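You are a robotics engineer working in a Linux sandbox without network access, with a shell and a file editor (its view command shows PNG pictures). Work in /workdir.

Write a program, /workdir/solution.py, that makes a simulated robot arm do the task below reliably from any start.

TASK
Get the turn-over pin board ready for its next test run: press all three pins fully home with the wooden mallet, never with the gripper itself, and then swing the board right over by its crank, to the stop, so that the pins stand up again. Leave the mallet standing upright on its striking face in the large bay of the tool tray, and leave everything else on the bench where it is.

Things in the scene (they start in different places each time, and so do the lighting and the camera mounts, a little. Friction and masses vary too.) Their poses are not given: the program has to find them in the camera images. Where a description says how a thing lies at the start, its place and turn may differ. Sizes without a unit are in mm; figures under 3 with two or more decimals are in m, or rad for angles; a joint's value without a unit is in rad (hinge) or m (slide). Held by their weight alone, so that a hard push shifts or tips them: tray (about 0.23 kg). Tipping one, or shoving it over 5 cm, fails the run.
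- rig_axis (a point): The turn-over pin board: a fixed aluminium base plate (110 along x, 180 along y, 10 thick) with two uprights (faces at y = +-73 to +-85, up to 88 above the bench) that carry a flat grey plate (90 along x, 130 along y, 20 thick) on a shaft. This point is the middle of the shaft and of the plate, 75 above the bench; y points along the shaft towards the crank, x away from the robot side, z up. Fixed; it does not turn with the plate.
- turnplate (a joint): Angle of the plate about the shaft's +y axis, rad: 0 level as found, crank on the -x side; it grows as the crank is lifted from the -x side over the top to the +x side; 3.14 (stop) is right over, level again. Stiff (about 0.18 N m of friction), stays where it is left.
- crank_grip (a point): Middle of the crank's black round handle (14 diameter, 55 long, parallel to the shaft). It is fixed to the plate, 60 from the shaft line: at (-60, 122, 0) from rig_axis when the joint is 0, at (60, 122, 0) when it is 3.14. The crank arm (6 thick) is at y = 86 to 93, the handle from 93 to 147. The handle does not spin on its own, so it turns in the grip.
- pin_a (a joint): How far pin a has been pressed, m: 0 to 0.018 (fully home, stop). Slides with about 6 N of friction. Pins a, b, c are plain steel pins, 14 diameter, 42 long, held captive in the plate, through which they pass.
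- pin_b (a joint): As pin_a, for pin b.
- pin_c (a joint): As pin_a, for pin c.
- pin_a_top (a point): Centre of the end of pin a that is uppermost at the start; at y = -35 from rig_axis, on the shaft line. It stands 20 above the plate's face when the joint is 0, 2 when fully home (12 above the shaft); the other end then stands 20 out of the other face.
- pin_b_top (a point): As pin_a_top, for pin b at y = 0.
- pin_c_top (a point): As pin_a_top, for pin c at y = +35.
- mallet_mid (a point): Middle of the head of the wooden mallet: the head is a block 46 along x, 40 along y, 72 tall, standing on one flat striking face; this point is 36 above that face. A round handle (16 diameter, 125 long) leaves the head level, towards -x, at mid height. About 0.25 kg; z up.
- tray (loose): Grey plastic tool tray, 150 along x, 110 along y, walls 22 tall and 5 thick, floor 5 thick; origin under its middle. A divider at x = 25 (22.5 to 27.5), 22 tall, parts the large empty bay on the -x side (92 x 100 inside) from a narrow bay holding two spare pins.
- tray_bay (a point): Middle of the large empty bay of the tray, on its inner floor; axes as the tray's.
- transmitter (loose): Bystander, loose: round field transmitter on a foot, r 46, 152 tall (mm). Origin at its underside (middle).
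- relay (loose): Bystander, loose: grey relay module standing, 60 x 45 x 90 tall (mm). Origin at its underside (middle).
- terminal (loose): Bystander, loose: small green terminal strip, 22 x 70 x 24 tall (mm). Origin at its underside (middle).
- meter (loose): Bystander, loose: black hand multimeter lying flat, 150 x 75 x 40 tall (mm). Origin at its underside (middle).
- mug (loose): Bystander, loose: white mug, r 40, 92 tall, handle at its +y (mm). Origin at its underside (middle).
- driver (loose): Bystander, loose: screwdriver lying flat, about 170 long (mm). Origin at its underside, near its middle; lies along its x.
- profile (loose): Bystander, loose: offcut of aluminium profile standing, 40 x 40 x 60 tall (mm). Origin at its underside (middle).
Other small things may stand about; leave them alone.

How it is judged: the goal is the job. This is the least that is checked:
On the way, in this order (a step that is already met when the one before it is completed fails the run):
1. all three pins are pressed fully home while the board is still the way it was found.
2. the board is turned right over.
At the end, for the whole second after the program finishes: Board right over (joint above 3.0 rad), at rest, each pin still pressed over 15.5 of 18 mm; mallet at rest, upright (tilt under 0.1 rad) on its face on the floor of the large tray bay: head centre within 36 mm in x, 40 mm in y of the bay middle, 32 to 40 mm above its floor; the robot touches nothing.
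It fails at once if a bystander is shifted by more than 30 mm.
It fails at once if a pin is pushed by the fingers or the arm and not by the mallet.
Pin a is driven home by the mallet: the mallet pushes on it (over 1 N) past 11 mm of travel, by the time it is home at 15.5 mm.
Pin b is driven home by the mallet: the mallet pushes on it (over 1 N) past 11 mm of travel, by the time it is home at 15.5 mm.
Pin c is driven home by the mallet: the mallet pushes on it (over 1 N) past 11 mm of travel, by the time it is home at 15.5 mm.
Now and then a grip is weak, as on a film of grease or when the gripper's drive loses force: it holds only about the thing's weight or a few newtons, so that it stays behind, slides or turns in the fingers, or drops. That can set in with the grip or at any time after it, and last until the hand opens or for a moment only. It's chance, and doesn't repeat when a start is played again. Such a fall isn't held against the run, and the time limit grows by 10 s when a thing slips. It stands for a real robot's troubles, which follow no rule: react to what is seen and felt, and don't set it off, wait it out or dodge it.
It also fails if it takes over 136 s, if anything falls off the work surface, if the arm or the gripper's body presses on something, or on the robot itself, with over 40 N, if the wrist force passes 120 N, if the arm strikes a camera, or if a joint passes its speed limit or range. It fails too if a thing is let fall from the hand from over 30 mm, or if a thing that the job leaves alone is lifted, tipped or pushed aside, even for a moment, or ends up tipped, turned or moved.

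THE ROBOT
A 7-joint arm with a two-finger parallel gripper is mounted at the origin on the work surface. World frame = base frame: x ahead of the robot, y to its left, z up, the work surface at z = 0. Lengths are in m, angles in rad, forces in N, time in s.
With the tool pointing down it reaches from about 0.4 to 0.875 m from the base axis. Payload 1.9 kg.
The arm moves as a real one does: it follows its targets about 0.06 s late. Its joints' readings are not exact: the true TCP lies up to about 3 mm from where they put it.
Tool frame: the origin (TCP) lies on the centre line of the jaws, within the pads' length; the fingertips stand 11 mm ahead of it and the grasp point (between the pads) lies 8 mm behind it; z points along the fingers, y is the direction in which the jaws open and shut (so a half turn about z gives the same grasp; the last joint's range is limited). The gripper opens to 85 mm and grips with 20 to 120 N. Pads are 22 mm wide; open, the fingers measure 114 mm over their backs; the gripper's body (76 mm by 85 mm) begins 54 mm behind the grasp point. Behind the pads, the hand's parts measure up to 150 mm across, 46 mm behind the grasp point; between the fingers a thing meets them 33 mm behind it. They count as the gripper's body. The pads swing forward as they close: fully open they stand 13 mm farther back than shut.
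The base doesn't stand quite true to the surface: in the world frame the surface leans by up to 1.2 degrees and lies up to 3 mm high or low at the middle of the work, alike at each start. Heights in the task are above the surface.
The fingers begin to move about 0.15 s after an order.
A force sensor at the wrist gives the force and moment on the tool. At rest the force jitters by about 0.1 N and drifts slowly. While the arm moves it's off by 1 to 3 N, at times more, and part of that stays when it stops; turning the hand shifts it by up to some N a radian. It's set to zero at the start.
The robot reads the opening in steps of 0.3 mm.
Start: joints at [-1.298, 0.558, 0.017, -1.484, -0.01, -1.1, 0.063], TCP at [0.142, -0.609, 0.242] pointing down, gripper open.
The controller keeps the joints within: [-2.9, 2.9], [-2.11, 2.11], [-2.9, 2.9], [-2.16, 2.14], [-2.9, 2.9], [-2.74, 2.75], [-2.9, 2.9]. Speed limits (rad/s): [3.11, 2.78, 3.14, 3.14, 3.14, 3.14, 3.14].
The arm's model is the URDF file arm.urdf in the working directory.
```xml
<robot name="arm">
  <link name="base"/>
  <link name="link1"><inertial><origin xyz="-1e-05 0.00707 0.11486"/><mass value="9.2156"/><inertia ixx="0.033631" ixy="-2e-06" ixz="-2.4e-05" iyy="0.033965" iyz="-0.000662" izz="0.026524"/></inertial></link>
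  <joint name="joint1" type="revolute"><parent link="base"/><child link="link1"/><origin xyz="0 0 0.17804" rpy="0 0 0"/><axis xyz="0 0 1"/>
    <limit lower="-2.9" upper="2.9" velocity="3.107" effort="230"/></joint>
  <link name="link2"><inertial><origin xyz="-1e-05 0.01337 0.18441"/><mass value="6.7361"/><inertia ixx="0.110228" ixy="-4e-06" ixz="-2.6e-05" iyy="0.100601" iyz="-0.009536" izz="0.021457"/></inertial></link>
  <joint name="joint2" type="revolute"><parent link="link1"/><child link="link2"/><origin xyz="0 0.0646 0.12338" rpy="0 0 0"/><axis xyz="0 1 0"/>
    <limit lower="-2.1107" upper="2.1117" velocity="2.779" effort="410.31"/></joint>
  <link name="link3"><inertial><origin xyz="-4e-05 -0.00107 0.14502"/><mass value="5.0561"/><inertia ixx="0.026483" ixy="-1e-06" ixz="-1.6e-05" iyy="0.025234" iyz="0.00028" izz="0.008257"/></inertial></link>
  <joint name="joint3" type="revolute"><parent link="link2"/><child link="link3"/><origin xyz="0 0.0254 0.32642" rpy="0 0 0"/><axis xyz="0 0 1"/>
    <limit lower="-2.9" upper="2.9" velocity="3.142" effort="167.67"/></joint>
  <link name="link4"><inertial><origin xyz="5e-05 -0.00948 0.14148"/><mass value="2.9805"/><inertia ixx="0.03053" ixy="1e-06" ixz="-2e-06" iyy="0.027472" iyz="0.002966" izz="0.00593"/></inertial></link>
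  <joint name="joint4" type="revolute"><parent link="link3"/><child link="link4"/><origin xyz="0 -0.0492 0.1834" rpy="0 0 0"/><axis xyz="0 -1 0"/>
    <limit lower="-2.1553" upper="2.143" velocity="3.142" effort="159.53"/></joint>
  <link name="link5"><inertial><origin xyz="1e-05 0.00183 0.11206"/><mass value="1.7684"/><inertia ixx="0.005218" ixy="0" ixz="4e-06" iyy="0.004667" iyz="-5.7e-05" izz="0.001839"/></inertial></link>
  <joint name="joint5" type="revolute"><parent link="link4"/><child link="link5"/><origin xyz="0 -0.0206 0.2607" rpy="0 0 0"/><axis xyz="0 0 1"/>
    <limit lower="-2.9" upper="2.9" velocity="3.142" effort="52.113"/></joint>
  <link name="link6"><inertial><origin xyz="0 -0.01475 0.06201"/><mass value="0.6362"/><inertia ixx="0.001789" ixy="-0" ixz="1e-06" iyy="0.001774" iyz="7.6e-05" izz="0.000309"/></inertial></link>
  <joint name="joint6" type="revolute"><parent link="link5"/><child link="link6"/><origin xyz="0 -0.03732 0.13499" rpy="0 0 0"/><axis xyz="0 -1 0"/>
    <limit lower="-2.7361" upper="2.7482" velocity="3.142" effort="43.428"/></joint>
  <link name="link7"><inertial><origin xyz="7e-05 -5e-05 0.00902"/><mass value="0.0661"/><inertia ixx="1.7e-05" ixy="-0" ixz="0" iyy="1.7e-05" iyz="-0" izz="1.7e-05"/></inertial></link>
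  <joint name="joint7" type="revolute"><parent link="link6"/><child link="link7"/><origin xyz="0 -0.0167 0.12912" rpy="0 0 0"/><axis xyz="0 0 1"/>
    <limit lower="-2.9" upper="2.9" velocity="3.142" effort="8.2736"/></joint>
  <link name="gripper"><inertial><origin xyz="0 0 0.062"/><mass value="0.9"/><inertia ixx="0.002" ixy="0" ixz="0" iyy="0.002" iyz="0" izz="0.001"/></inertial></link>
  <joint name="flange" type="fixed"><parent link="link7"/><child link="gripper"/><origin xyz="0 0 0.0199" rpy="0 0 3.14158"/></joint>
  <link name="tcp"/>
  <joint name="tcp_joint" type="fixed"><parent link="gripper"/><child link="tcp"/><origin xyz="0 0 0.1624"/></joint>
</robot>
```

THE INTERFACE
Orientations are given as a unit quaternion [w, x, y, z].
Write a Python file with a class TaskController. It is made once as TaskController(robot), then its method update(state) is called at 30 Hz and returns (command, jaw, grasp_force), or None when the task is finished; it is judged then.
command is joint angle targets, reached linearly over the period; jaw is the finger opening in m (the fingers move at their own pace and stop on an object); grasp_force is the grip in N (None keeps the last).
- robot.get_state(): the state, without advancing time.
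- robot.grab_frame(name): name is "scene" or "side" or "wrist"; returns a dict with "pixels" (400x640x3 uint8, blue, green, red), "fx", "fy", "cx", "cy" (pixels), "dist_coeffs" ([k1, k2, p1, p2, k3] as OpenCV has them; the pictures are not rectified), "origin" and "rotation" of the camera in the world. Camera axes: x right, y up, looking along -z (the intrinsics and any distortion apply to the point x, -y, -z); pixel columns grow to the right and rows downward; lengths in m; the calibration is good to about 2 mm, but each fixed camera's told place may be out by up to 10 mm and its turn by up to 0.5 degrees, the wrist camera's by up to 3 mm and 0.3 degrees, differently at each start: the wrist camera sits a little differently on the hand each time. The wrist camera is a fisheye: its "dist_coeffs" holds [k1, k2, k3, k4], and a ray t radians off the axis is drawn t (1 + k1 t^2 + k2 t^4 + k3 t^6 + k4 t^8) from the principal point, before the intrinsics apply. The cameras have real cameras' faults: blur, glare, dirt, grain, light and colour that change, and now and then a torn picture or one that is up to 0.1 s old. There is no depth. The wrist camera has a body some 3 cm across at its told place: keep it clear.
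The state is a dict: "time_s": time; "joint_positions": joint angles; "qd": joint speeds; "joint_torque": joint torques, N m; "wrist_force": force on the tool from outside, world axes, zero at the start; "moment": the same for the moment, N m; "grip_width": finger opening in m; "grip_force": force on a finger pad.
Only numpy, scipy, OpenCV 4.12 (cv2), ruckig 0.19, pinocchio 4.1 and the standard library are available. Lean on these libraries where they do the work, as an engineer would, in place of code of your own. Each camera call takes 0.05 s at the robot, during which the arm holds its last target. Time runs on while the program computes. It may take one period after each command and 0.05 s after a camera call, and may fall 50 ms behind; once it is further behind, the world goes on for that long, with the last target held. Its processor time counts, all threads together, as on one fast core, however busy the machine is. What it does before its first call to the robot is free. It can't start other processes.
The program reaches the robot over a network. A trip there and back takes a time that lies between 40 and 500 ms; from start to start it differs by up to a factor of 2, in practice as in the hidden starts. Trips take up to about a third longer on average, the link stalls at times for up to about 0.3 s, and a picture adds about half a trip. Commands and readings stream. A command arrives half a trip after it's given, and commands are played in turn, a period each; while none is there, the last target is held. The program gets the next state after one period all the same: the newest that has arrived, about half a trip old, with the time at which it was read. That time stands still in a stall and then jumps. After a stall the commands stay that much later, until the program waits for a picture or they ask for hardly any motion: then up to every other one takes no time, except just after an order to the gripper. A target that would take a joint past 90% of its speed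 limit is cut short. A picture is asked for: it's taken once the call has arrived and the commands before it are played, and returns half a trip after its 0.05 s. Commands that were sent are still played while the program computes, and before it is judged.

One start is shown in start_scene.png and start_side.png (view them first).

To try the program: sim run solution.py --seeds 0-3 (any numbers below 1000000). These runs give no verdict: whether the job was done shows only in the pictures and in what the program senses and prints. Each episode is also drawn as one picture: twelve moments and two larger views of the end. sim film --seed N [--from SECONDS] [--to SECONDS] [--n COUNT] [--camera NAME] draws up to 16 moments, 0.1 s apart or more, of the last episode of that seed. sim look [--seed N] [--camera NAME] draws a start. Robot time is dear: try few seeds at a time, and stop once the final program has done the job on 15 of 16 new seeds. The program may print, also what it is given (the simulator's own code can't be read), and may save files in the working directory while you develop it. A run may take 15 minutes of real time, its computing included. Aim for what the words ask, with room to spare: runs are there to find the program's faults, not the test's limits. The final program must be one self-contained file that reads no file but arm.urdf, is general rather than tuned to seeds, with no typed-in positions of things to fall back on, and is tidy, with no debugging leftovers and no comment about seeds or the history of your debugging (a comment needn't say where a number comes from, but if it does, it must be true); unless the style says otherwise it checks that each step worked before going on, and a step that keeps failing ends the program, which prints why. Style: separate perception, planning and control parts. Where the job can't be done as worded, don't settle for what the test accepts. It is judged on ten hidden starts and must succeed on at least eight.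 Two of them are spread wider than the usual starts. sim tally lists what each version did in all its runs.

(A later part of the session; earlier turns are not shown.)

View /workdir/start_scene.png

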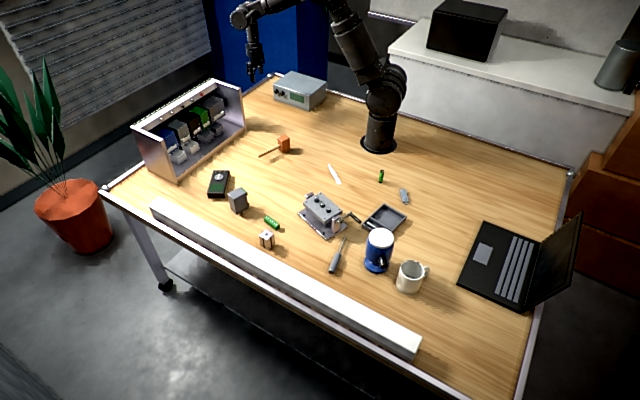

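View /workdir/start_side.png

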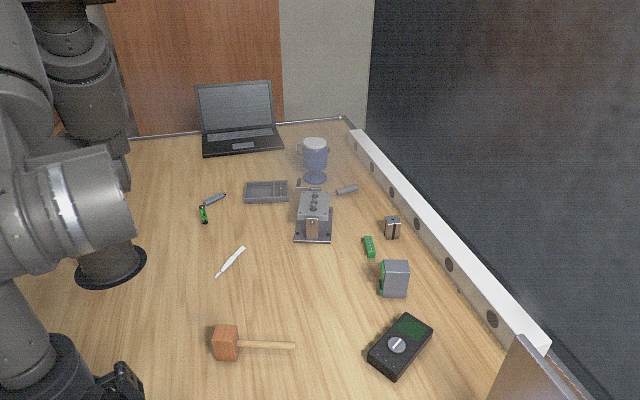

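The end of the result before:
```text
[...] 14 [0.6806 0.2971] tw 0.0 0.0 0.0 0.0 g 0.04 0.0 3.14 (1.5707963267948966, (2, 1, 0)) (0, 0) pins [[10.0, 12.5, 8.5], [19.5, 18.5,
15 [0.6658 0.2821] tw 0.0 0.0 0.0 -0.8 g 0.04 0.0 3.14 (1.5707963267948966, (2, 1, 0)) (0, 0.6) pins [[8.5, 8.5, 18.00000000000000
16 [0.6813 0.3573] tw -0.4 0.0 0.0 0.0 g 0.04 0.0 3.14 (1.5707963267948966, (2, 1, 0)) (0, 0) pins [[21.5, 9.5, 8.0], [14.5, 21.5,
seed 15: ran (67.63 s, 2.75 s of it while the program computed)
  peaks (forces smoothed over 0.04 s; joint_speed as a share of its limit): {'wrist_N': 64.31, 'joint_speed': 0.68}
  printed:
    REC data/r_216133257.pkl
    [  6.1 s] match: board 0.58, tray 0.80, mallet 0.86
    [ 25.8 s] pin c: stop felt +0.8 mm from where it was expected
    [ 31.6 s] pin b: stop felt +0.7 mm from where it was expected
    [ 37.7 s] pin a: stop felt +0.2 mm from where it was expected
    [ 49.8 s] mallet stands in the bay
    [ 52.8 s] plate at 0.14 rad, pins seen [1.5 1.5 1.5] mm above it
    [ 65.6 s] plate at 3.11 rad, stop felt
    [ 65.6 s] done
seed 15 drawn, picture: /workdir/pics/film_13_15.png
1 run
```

```bash
cd /workdir; python3 -c "
exec(open('an.py').read())
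fr,log=load(15)
dump(log,25,26.9,1);print();dump(log,45.5,47.5,2);print();dump(log,55,63.5,4)
sheet([f['pixels'] for f in fr[-4:]],2)
"; sim film --seed 15 --from 54 --to 64 --n 9 --camera side
```

View /workdir/m.png

```text
25.01 [545.3 140.3 133.2] [545.3 140.3 134.3] [0.7 0.2 5.4] [ 0.13 -0.14  0.  ] w 39.3 f 61
25.04 [545.3 140.3 133.1] [545.3 140.3 134.2] [0.7 0.5 5.6] [ 0.13 -0.14  0.  ] w 39.3 f 61
25.07 [545.3 140.3 133. ] [545.3 140.3 134.1] [0.5 0.3 5.5] [ 0.11 -0.14  0.  ] w 39.3 f 61
25.11 [545.3 140.3 132.9] [545.3 140.3 134. ] [0.6 0.2 5.6] [ 0.12 -0.14  0.01] w 39.3 f 61
25.14 [545.3 140.3 132.8] [545.3 140.3 133.9] [0.4 0.4 5.4] [ 0.1  -0.13  0.  ] w 39.3 f 61
25.18 [545.3 140.3 132.7] [545.3 140.3 133.7] [0.6 0.3 5.6] [ 0.1  -0.13  0.  ] w 39.3 f 61
25.21 [545.3 140.3 132.5] [545.3 140.3 133.6] [0.6 0.2 5.6] [ 0.09 -0.13  0.  ] w 39.3 f 61
25.24 [545.3 140.3 132.4] [545.3 140.3 133.5] [0.7 0.4 5.5] [ 0.08 -0.13  0.01] w 39.3 f 61
25.27 [545.3 140.3 132.3] [545.3 140.3 133.4] [0.6 0.4 5.5] [ 0.08 -0.13  0.01] w 39.3 f 61
25.31 [545.3 140.3 132.2] [545.3 140.3 133.3] [0.5 0.1 5.5] [ 0.08 -0.14  0.  ] w 39.3 f 61
25.34 [545.3 140.3 132.1] [545.3 140.3 133.2] [0.6 0.2 5.4] [ 0.07 -0.14  0.01] w 39.3 f 61
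25.38 [545.3 140.3 132. ] [545.3 140.3 133.1] [0.5 0.1 5.6] [ 0.07 -0.13  0.  ] w 39.3 f 61
25.41 [545.3 140.3 131.8] [545.3 140.3 132.9] [0.3 0.2 5.5] [ 0.06 -0.13  0.01] w 39.3 f 61
25.44 [545.3 140.3 131.7] [545.3 140.3 132.8] [0.5 0.1 5.5] [ 0.05 -0.13  0.  ] w 39.3 f 61
25.48 [545.3 140.3 131.6] [545.3 140.3 132.7] [ 0.7 -0.1  5.6] [ 0.05 -0.13  0.  ] w 39.3 f 61
25.51 [545.3 140.3 131.5] [545.3 140.3 132.6] [ 0.5 -0.   5.5] [ 0.05 -0.13  0.  ] w 39.3 f 61
25.54 [545.3 140.3 131.4] [545.3 140.3 132.5] [ 0.6 -0.1  5.5] [ 0.03 -0.13  0.  ] w 39.3 f 61
25.57 [545.3 140.3 131.3] [545.3 140.3 132.4] [ 0.  -0.1  9.1] [ 0.04 -0.03  0.01] w 39.3 f 62
25.61 [545.3 140.3 131.1] [545.3 140.3 132.4] [-0.2 -0.3 11.4] [0.04 0.03 0.01] w 39.3 f 62
25.64 [545.3 140.3 131. ] [545.4 140.3 132.4] [-0.6 -0.4 12.2] [0.02 0.1  0.01] w 39.3 f 62
25.68 [545.3 140.3 130.9] [545.4 140.3 132.4] [-0.8 -0.4 12.9] [0.01 0.17 0.01] w 39.3 f 62
25.71 [545.3 140.3 130.8] [545.4 140.3 132.4] [-1.  -0.5 14.1] [-0.01  0.24  0.01] w 39.3 f 62
25.74 [545.3 140.3 130.7] [545.4 140.3 132.3] [-1.5 -0.6 15.3] [-0.01  0.32  0.02] w 39.3 f 62
25.77 [545.3 140.3 130.7] [545.4 140.3 132.3] [-1.9 -0.6 17. ] [-0.03  0.38  0.02] w 39.3 f 62
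25.81 [545.3 140.3 131. ] [545.4 140.3 132.3] [-2.1 -0.7 18.4] [-0.03  0.45  0.01] w 39.3 f 63
25.84 [545.3 140.3 131.4] [545.4 140.3 132.3] [-2.5 -0.7 19.6] [-0.05  0.53  0.02] w 39.3 f 63
25.88 [545.3 140.3 131.9] [545.4 140.3 132.3] [-2.7 -0.9 21.1] [-0.06  0.6   0.02] w 39.3 f 63
25.91 [545.3 140.3 132.2] [545.4 140.3 132.2] [-3.  -0.8 22.5] [-0.07  0.67  0.02] w 39.3 f 63
25.94 [545.3 140.3 132.3] [545.5 140.3 132.2] [-3.4 -1.  23.8] [-0.08  0.74  0.02] w 39.3 f 63
25.98 [545.3 140.3 132.3] [545.5 140.3 132.2] [-3.6 -1.1 25.3] [-0.1   0.82  0.03] w 39.3 f 63
26.01 [545.3 140.3 132.3] [545.5 140.3 132.2] [-3.9 -1.2 26.7] [-0.1   0.89  0.03] w 39.3 f 64
26.04 [545.3 140.3 132.6] [545.5 140.3 132.2] [-4.2 -1.1 28. ] [-0.12  0.94  0.02] w 39.3 f 64
26.07 [545.3 140.3 133.2] [545.5 140.3 132.2] [-4.3 -1.2 27.9] [-0.11  0.94  0.02] w 39.3 f 64
26.11 [545.3 140.3 134.5] [545.5 140.3 132.2] [-4.  -1.1 27.9] [-0.11  0.94  0.03] w 39.3 f 64
26.14 [545.3 140.3 136.4] [545.5 140.3 132.2] [-4.1 -1.1 28. ] [-0.12  0.94  0.02] w 39.3 f 64
26.18 [545.3 140.3 138.8] [545.5 140.3 132.2] [-4.  -1.1 28. ] [-0.12  0.93  0.03] w 39.3 f 64
26.21 [545.3 140.3 141.4] [545.5 140.3 132.2] [-4.2 -1.2 27.9] [-0.11  0.94  0.03] w 39.3 f 64
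26.24 [545.3 140.3 144.1] [545.5 140.3 132.2] [-4.3 -1.1 28. ] [-0.11  0.93  0.03] w 39.3 f 64
26.27 [545.3 140.3 146.7] [545.5 140.3 132.2] [-4.2 -1.2 28.1] [-0.12  0.94  0.03] w 39.3 f 64
26.31 [545.3 140.3 149.4] [545.5 140.3 132.2] [-4.1 -1.2 28. ] [-0.12  0.94  0.02] w 39.3 f 64
26.34 [545.3 140.3 151.9] [545.5 140.3 132.2] [-4.3 -1.3 27.9] [-0.11  0.94  0.03] w 39.3 f 64
26.38 [545.3 140.3 154.1] [545.5 140.3 132.2] [-4.1 -1.2 27.9] [-0.11  0.93  0.03] w 39.3 f 64
26.41 [545.3 140.3 155.8] [545.4 140.3 132.2] [-1.7 -0.5 25.7] [0.02 0.38 0.02] w 39.3 f 64
26.44 [545.3 140.3 156.7] [545.2 140.2 132.3] [ 2.6  0.9 10.6] [ 0.25 -0.46 -0.  ] w 39.3 f 62
26.48 [545.3 140.3 157.2] [544.1 139.9 132.8] [ 0.2 -0.1 -1.1] [ 0.05 -0.03  0.01] w 39.3 f 61
26.51 [545.3 140.3 157.3] [542.5 139.3 133.9] [ 0.1 -0.3 -0.3] [ 0.02 -0.03  0.01] w 39.3 f 61
26.54 [545.3 140.3 157.3] [541.  138.8 135.5] [-0.9 -0.6 -0.2] [ 0.02 -0.01 -0.  ] w 39.3 f 61
26.57 [545.3 140.3 157.3] [539.7 138.3 137.8] [-1.3 -0.1 -0.5] [ 0.01  0.03 -0.  ] w 39.3 f 61
26.61 [545.3 140.3 157.3] [539.1 138.1 140.7] [-1.5 -0.5 -0.7] [-0.02  0.09 -0.  ] w 39.3 f 61
26.64 [545.3 140.3 157.3] [539.6 138.2 144.2] [-0.6  0.2 -0.5] [ 0.01  0.05 -0.  ] w 39.3 f 61
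26.68 [545.3 140.3 157.3] [540.7 138.5 147.9] [-0.3 -0.4  0.1] [0.01 0.   0.01] w 39.3 f 61
26.71 [545.3 140.3 157.3] [541.9 138.9 151.3] [-0.1  0.   0.7] [ 0.03 -0.03  0.  ] w 39.3 f 61
26.74 [545.3 140.3 157.3] [543.  139.3 154.1] [0.1 0.3 0.4] [ 0.02 -0.04  0.01] w 39.3 f 61
26.77 [545.3 140.3 157.3] [543.8 139.5 156. ] [0.1 0.1 1.1] [ 0.02 -0.05  0.01] w 39.3 f 61
26.81 [545.3 140.3 157.3] [544.3 139.7 157. ] [0.3 0.1 0.8] [ 0.02 -0.03  0.01] w 39.3 f 61
26.84 [545.3 140.3 157.3] [544.6 139.8 157.3] [0.1 0.3 0.5] [ 0.02 -0.03  0.01] w 39.3 f 61
26.88 [545.3 140.3 157.3] [544.6 139.8 157.3] [-0.2  0.3 -0.3] [0.02 0.   0.01] w 39.3 f 61

45.52 [ 397.6 -277.8   57.6] [ 397.9 -278.1   60.6] [ 0.1 -0.1  0.2] [ 0.06 -0.05  0.06] w 39.3 f 61
45.58 [ 397.6 -277.8   57.1] [ 398.2 -278.2   60.6] [0.  0.3 0.1] [ 0.06 -0.04  0.06] w 39.3 f 61
45.65 [ 397.6 -277.8   56.6] [ 398.5 -278.4   60.5] [0.2 0.1 0.3] [ 0.05 -0.05  0.06] w 39.3 f 61
45.72 [ 397.6 -277.8   56.2] [ 398.5 -278.4   59.9] [ 0.1 -0.1  0.2] [ 0.05 -0.05  0.06] w 39.3 f 61
45.78 [ 397.6 -277.8   55.7] [ 398.5 -278.4   59.1] [-0.1  0.1  0. ] [ 0.05 -0.04  0.07] w 39.3 f 61
45.85 [ 397.6 -277.8   55.2] [ 398.4 -278.3   58.2] [-0.2  0.1  0.3] [ 0.06 -0.04  0.06] w 39.3 f 61
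45.92 [ 397.6 -277.8   54.8] [ 398.3 -278.3   57.5] [ 0.1 -0.   0. ] [ 0.06 -0.04  0.07] w 39.3 f 61
45.98 [ 397.6 -277.8   54.3] [ 398.2 -278.2   56.8] [ 0.1 -0.   0.1] [ 0.06 -0.05  0.07] w 39.3 f 61
46.05 [ 397.6 -277.8   53.8] [ 397.4 -277.8   56.1] [-0.1  0.3  0.2] [ 0.07 -0.02  0.06] w 39.3 f 61
46.12 [ 397.6 -277.8   53.4] [ 397.3 -277.7   55.5] [-0.   0.1  0.3] [ 0.06 -0.04  0.07] w 39.3 f 61
46.18 [ 397.6 -277.8   52.9] [ 397.4 -277.7   55.1] [0.2 0.  0.3] [ 0.06 -0.05  0.06] w 39.3 f 61
46.25 [ 397.6 -277.8   52.4] [ 397.5 -277.8   54.6] [-0.1  0.   0.2] [ 0.06 -0.05  0.06] w 39.3 f 61
46.32 [ 397.6 -277.8   52. ] [ 397.5 -277.9   54.2] [ 0.2  0.3 -0.1] [ 0.05 -0.04  0.05] w 39.3 f 61
46.38 [ 397.6 -277.8   51.5] [ 397.6 -277.9   53.7] [0.1 0.2 0.1] [ 0.05 -0.05  0.06] w 39.3 f 61
46.45 [ 397.6 -277.8   51. ] [ 397.7 -278.    53.3] [-0.1  0.3  0.1] [ 0.05 -0.06  0.06] w 39.3 f 61
46.52 [ 397.6 -277.8   50.6] [ 397.8 -278.    52.9] [-0.1  0.3 -0. ] [ 0.04 -0.04  0.07] w 39.3 f 61
46.58 [ 397.6 -277.8   50.1] [ 397.9 -278.1   52.4] [-0.1  0.2 -0.3] [ 0.04 -0.06  0.06] w 39.3 f 61
46.65 [ 397.6 -277.8   49.6] [ 398.  -278.1   52. ] [-0.1  0.3 -0.1] [ 0.05 -0.05  0.07] w 39.3 f 61
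46.72 [ 397.6 -277.8   49.2] [ 397.6 -277.9   51.4] [-0.1  0.   0.2] [ 0.05 -0.05  0.08] w 39.3 f 61
46.78 [ 397.6 -277.8   49. ] [ 397.2 -277.6   50.8] [-0.2  2.3  9.1] [ 0.26 -0.1   0.08] w 39.3 f 62
46.85 [ 397.6 -277.8   49.7] [ 397.2 -277.6   50.7] [-0.6  5.6 22.3] [ 0.68 -0.12  0.11] w 39.3 f 63
46.92 [ 397.6 -277.8   50.7] [ 397.2 -277.6   50.7] [-2.2  7.8 28.3] [1.05 0.17 0.08] w 39.3 f 64
46.98 [ 397.6 -277.8   50.8] [ 397.2 -277.5   50.6] [-2.6 10.  38.2] [1.34 0.16 0.1 ] w 39.3 f 65
47.05 [ 397.6 -277.8   50.8] [ 397.1 -277.6   50.5] [-3.  11.8 47.6] [1.58 0.16 0.12] w 39.3 f 66
47.12 [ 397.6 -277.8   50.8] [ 397.2 -277.5   50.5] [-2.9 11.9 47.6] [1.58 0.16 0.12] w 39.3 f 66
47.18 [ 397.6 -277.8   50.8] [ 397.1 -277.5   50.6] [-2.9 11.8 47.6] [1.59 0.16 0.11] w 39.3 f 66
47.25 [ 397.6 -277.8   50.8] [ 397.1 -277.6   50.6] [-2.9 11.8 47.6] [1.59 0.16 0.11] w 39.3 f 66
47.32 [ 397.6 -277.8   50.8] [ 397.1 -277.6   50.6] [-3.  11.8 47.7] [1.59 0.17 0.11] w 39.3 f 66
47.38 [ 397.6 -277.8   50.8] [ 397.1 -277.5   50.5] [-3.  11.7 47.7] [1.59 0.16 0.12] w 39.3 f 66
47.45 [ 397.6 -277.8   50.8] [ 397.1 -277.6   50.4] [ 0.9 -0.1  4.2] [ 0.04 -0.12  0.07] w 46.6 f 0

55.00 [474.4 228.5 205. ] [473.  226.1 218.5] [2.1 2.  3. ] [ 0.01 -0.01  0.  ] w 30.1 f 0
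55.13 [474.4 228.5 180.3] [473.6 227.2 219.1] [1.7 1.7 2.8] [-0.01 -0.    0.  ] w 30.1 f 0
55.27 [474.4 228.5 151.4] [475.4 230.6 214.6] [1.3 1.5 3.1] [-0.02  0.02  0.  ] w 30.1 f 0
55.40 [474.4 228.5 129.4] [477.  233.4 194. ] [1.8 2.6 2.7] [-0.02 -0.    0.01] w 30.1 f 0
55.53 [474.4 228.5 119.8] [475.3 234.3 163.5] [2.5 1.3 2.5] [-0.    0.01  0.01] w 30.1 f 0
55.67 [474.4 228.5 118.9] [474.7 233.8 136.2] [1.6 1.9 2.2] [ 0.  0. -0.] w 30.1 f 0
55.80 [474.4 228.5 114.7] [474.2 232.3 120.7] [2.2 2.5 2.6] [0.   0.   0.01] w 30.1 f 0
55.93 [474.4 228.5 102.3] [474.2 230.6 117.9] [1.6 2.  2.7] [-0.01 -0.01 -0.  ] w 30.1 f 0
56.07 [474.4 228.5  89. ] [474.6 230.1 117.4] [1.6 2.3 3.1] [-0.01  0.    0.  ] w 30.1 f 0
56.20 [474.4 228.5  77.1] [475.5 230.  110.2] [2.3 2.  3.7] [-0.   -0.01  0.01] w 30.1 f 0
56.33 [474.4 228.5  73.9] [474.7 228.6  94.4] [1.8 2.1 2.9] [-0.02 -0.    0.  ] w 30.1 f 0
56.47 [474.4 228.5  73.9] [474.4 227.9  80.1] [1.9 1.8 2.2] [-0.01 -0.    0.01] w 30.1 f 0
56.60 [474.4 228.5  73.9] [474.  227.4  72.6] [1.8 1.9 2.7] [-0.   -0.01  0.  ] w 30.1 f 0
56.73 [474.4 228.5  73.9] [474.1 227.5  72.4] [-0.   0.2  0. ] [-0.01 -0.01 -0.  ] w 30.1 f 0
56.87 [474.4 228.5  73.9] [474.1 227.5  72.4] [-0.   0.1  0.2] [ 0.   -0.01 -0.  ] w 30.1 f 0
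57.00 [474.4 228.5  73.9] [474.1 227.6  72.6] [0.  0.1 0.1] [-0.   -0.01  0.  ] w 30.1 f 0
57.13 [474.4 228.5  73.9] [474.4 227.9  73.5] [ 0.   0.3 -0. ] [-0.   -0.01 -0.  ] w 27.6 f 0
57.27 [474.4 228.5  73.9] [473.7 227.9  73.8] [-9.   4.5  6.5] [0.76 1.66 0.  ] w 13.3 f 25
57.40 [474.5 228.5  74.3] [473.7 228.   73.8] [-7.7  1.5  2.6] [0.24 1.4  0.01] w 13.3 f 24
57.53 [475.5 228.6  79.6] [473.7 227.9  73.9] [-7.7  1.5  2.4] [0.22 1.4  0.  ] w 13.3 f 24
57.67 [477.3 228.9  86.2] [473.7 227.9  73.8] [-7.6  1.6  2.4] [0.23 1.41 0.01] w 13.3 f 24
57.80 [479.6 229.1  92.7] [473.7 227.8  75.6] [-8.7 14.2 -7. ] [2.49 1.86 0.04] w 13.3 f 23
57.93 [482.4 229.5  99. ] [474.2 228.   82.1] [-14.7   0.9  -4. ] [0.09 2.92 0.13] w 13.3 f 24
58.07 [485.8 229.9 104.9] [475.3 228.1  88.8] [-19.3   2.8  -2.2] [0.39 3.71 0.17] w 13.3 f 24
58.20 [489.5 230.4 110.5] [476.8 228.3  95. ] [-23.7   2.4   1.4] [0.38 4.53 0.2 ] w 13.3 f 24
58.33 [493.7 230.9 115.7] [480.2 228.8 101.2] [-24.1   1.9   5.3] [0.35 4.44 0.13] w 16.5 f 12
58.47 [498.2 231.5 120.4] [482.5 229.1 106.8] [-29.3   1.7  10.1] [0.28 5.33 0.17] w 16.5 f 14
58.60 [503.1 232.1 124.6] [485.3 229.5 111.9] [-35.3   0.9  16.2] [0.21 6.38 0.2 ] w 16.5 f 17
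58.73 [508.4 232.8 127.5] [488.3 230.  116.7] [-41.8   0.3  23.9] [0.06 7.54 0.24] w 16.5 f 19
58.87 [513.9 233.4 129.8] [491.5 230.5 121. ] [-50.   -1.3  35.6] [-0.14  8.84  0.28] w 16.5 f 23
59.00 [519.7 234.2 131.5] [503.8 229.4 125.5] [-5.9  0.3  3.8] [0.22 1.22 0.1 ] w 16.5 f 3
59.13 [525.7 234.9 132.3] [509.4 228.7 127.4] [-5.7  2.1  2.4] [0.35 1.1  0.12] w 16.5 f 2
59.27 [531.8 235.7 132.4] [515.3 228.3 129.4] [-4.9 -0.2  2.8] [-0.01  0.97  0.06] w 16.5 f 2
59.40 [538.  236.5 131.9] [521.2 229.  130.7] [-4.8 -1.2  2.6] [-0.18  0.87  0.02] w 16.5 f 2
59.53 [544.1 237.2 130.8] [527.5 230.3 131.9] [-3.6 -2.6  1.7] [-0.44  0.76 -0.05] w 16.5 f 2
59.67 [550.2 238.  129.1] [534.5 232.7 133.4] [-3.2 -3.8  0.4] [-0.7   0.73 -0.11] w 16.5 f 2
59.80 [556.2 238.7 126.9] [541.6 235.6 132.7] [-3.5 -1.7  1. ] [-0.37  0.72 -0.06] w 16.5 f 2
59.93 [561.8 239.5 124.5] [547.7 237.8 130.4] [-3.2 -1.5  1.3] [-0.31  0.7  -0.04] w 16.5 f 1
60.07 [567.1 240.1 121.6] [553.3 239.9 128. ] [-3.2 -2.1  1.2] [-0.36  0.7  -0.08] w 16.5 f 1
60.20 [572.1 240.7 118.3] [558.7 241.9 125.5] [-3.  -0.7  1.8] [-0.25  0.72 -0.05] w 16.5 f 1
60.33 [576.7 241.3 114.4] [564.8 242.5 123.1] [-4.1  1.7  1.2] [0.18 0.82 0.1 ] w 16.5 f 2
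60.47 [580.9 241.9 110.1] [569.9 243.  119.6] [-10.4  -1.6  -1.2] [-0.32  2.31 -0.03] w 13.3 f 25
60.60 [584.7 242.3 105.5] [575.6 243.8 116.2] [-14.8  -9.7  -8.1] [-1.72  3.54 -0.55] w 13.3 f 25
60.73 [588.  242.7 100.5] [580.4 244.4 112. ] [-17.1  -9.9  -7.2] [-1.74  3.78 -0.58] w 13.3 f 24
60.87 [590.8 243.1  95.1] [584.4 244.9 107.5] [-18.3 -10.9  -5.4] [-1.82  3.98 -0.62] w 13.3 f 24
61.00 [593.  243.4  89.6] [587.6 245.3 102.5] [-21.4 -10.4  -4.5] [-1.9   4.3  -0.69] w 13.3 f 24
61.13 [594.6 243.6  83.9] [590.2 245.5  97. ] [-25.4 -11.6  -3.2] [-1.98  4.82 -0.71] w 13.3 f 24
61.27 [595.7 243.7  78. ] [592.1 245.7  91.2] [-31.1 -12.4  -1.1] [-2.06  5.54 -0.75] w 13.3 f 24
61.40 [596.2 243.8  72.4] [593.1 245.8  85.1] [-38.8 -13.4   1.6] [-2.13  6.5  -0.76] w 13.3 f 25
61.53 [596.2 243.8  71.3] [593.4 245.7  78.8] [-49.9 -14.3   7.6] [-2.21  7.7  -0.73] w 13.3 f 26
61.67 [596.2 243.8  71.2] [595.3 246.4  74.5] [-52.4 -11.8  30.2] [-1.37  5.44 -0.49] w 13.3 f 29
61.80 [596.2 243.8  71.2] [596.8 246.7  72.3] [-50.1  -9.6  36. ] [-0.95  4.32 -0.3 ] w 13.3 f 31
61.93 [596.2 243.8  71.2] [596.8 246.7  72.3] [-51.3 -10.5  35.3] [-1.07  4.54 -0.4 ] w 13.3 f 31
62.07 [596.2 243.8  71.2] [598.1 245.9  72.5] [0.6 0.9 0.8] [-0.05  0.34  0.01] w 25.2 f 0
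62.20 [596.2 243.8  71.2] [598.3 245.2  72.4] [0.  0.2 0.7] [-0.07  0.37 -0.01] w 30.1 f 0
62.33 [595.7 243.7  72. ] [598.5 244.9  72.4] [0.2 0.2 0.6] [-0.07  0.37  0.  ] w 30.1 f 0
62.47 [590.4 243.   79.8] [598.6 244.7  72.4] [ 0.2 -0.1  0.5] [-0.08  0.38 -0.01] w 30.1 f 0
62.60 [581.5 241.9  92.9] [598.6 244.7  72.4] [0.1 0.2 0.4] [-0.07  0.37  0.  ] w 30.1 f 0
62.73 [572.6 240.8 106. ] [594.6 241.1  72.4] [ 0.3  0.3 -0.6] [-0.07  0.39 -0.01] w 30.1 f 0
62.87 [566.3 240.  115.2] [586.3 238.   84.7] [0.5 0.  0.1] [-0.07  0.38 -0.  ] w 30.1 f 0
63.00 [565.4 239.9 116.6] [577.7 238.2 100.2] [0.1 0.5 0.5] [-0.06  0.37  0.01] w 30.1 f 0
63.13 [565.4 239.9 118.8] [569.7 237.9 112.6] [-0.1  0.5  0.9] [-0.06  0.38  0.01] w 30.1 f 0
63.27 [565.4 239.9 131.7] [566.7 238.7 117.6] [0.2 0.2 0.8] [-0.05  0.37  0.01] w 30.1 f 0
63.40 [565.4 239.9 156.3] [566.1 238.5 117.5] [0.6 0.3 0.5] [-0.05  0.37  0.01] w 30.1 f 0
picture: /workdir/pics/part_0_15.png
```

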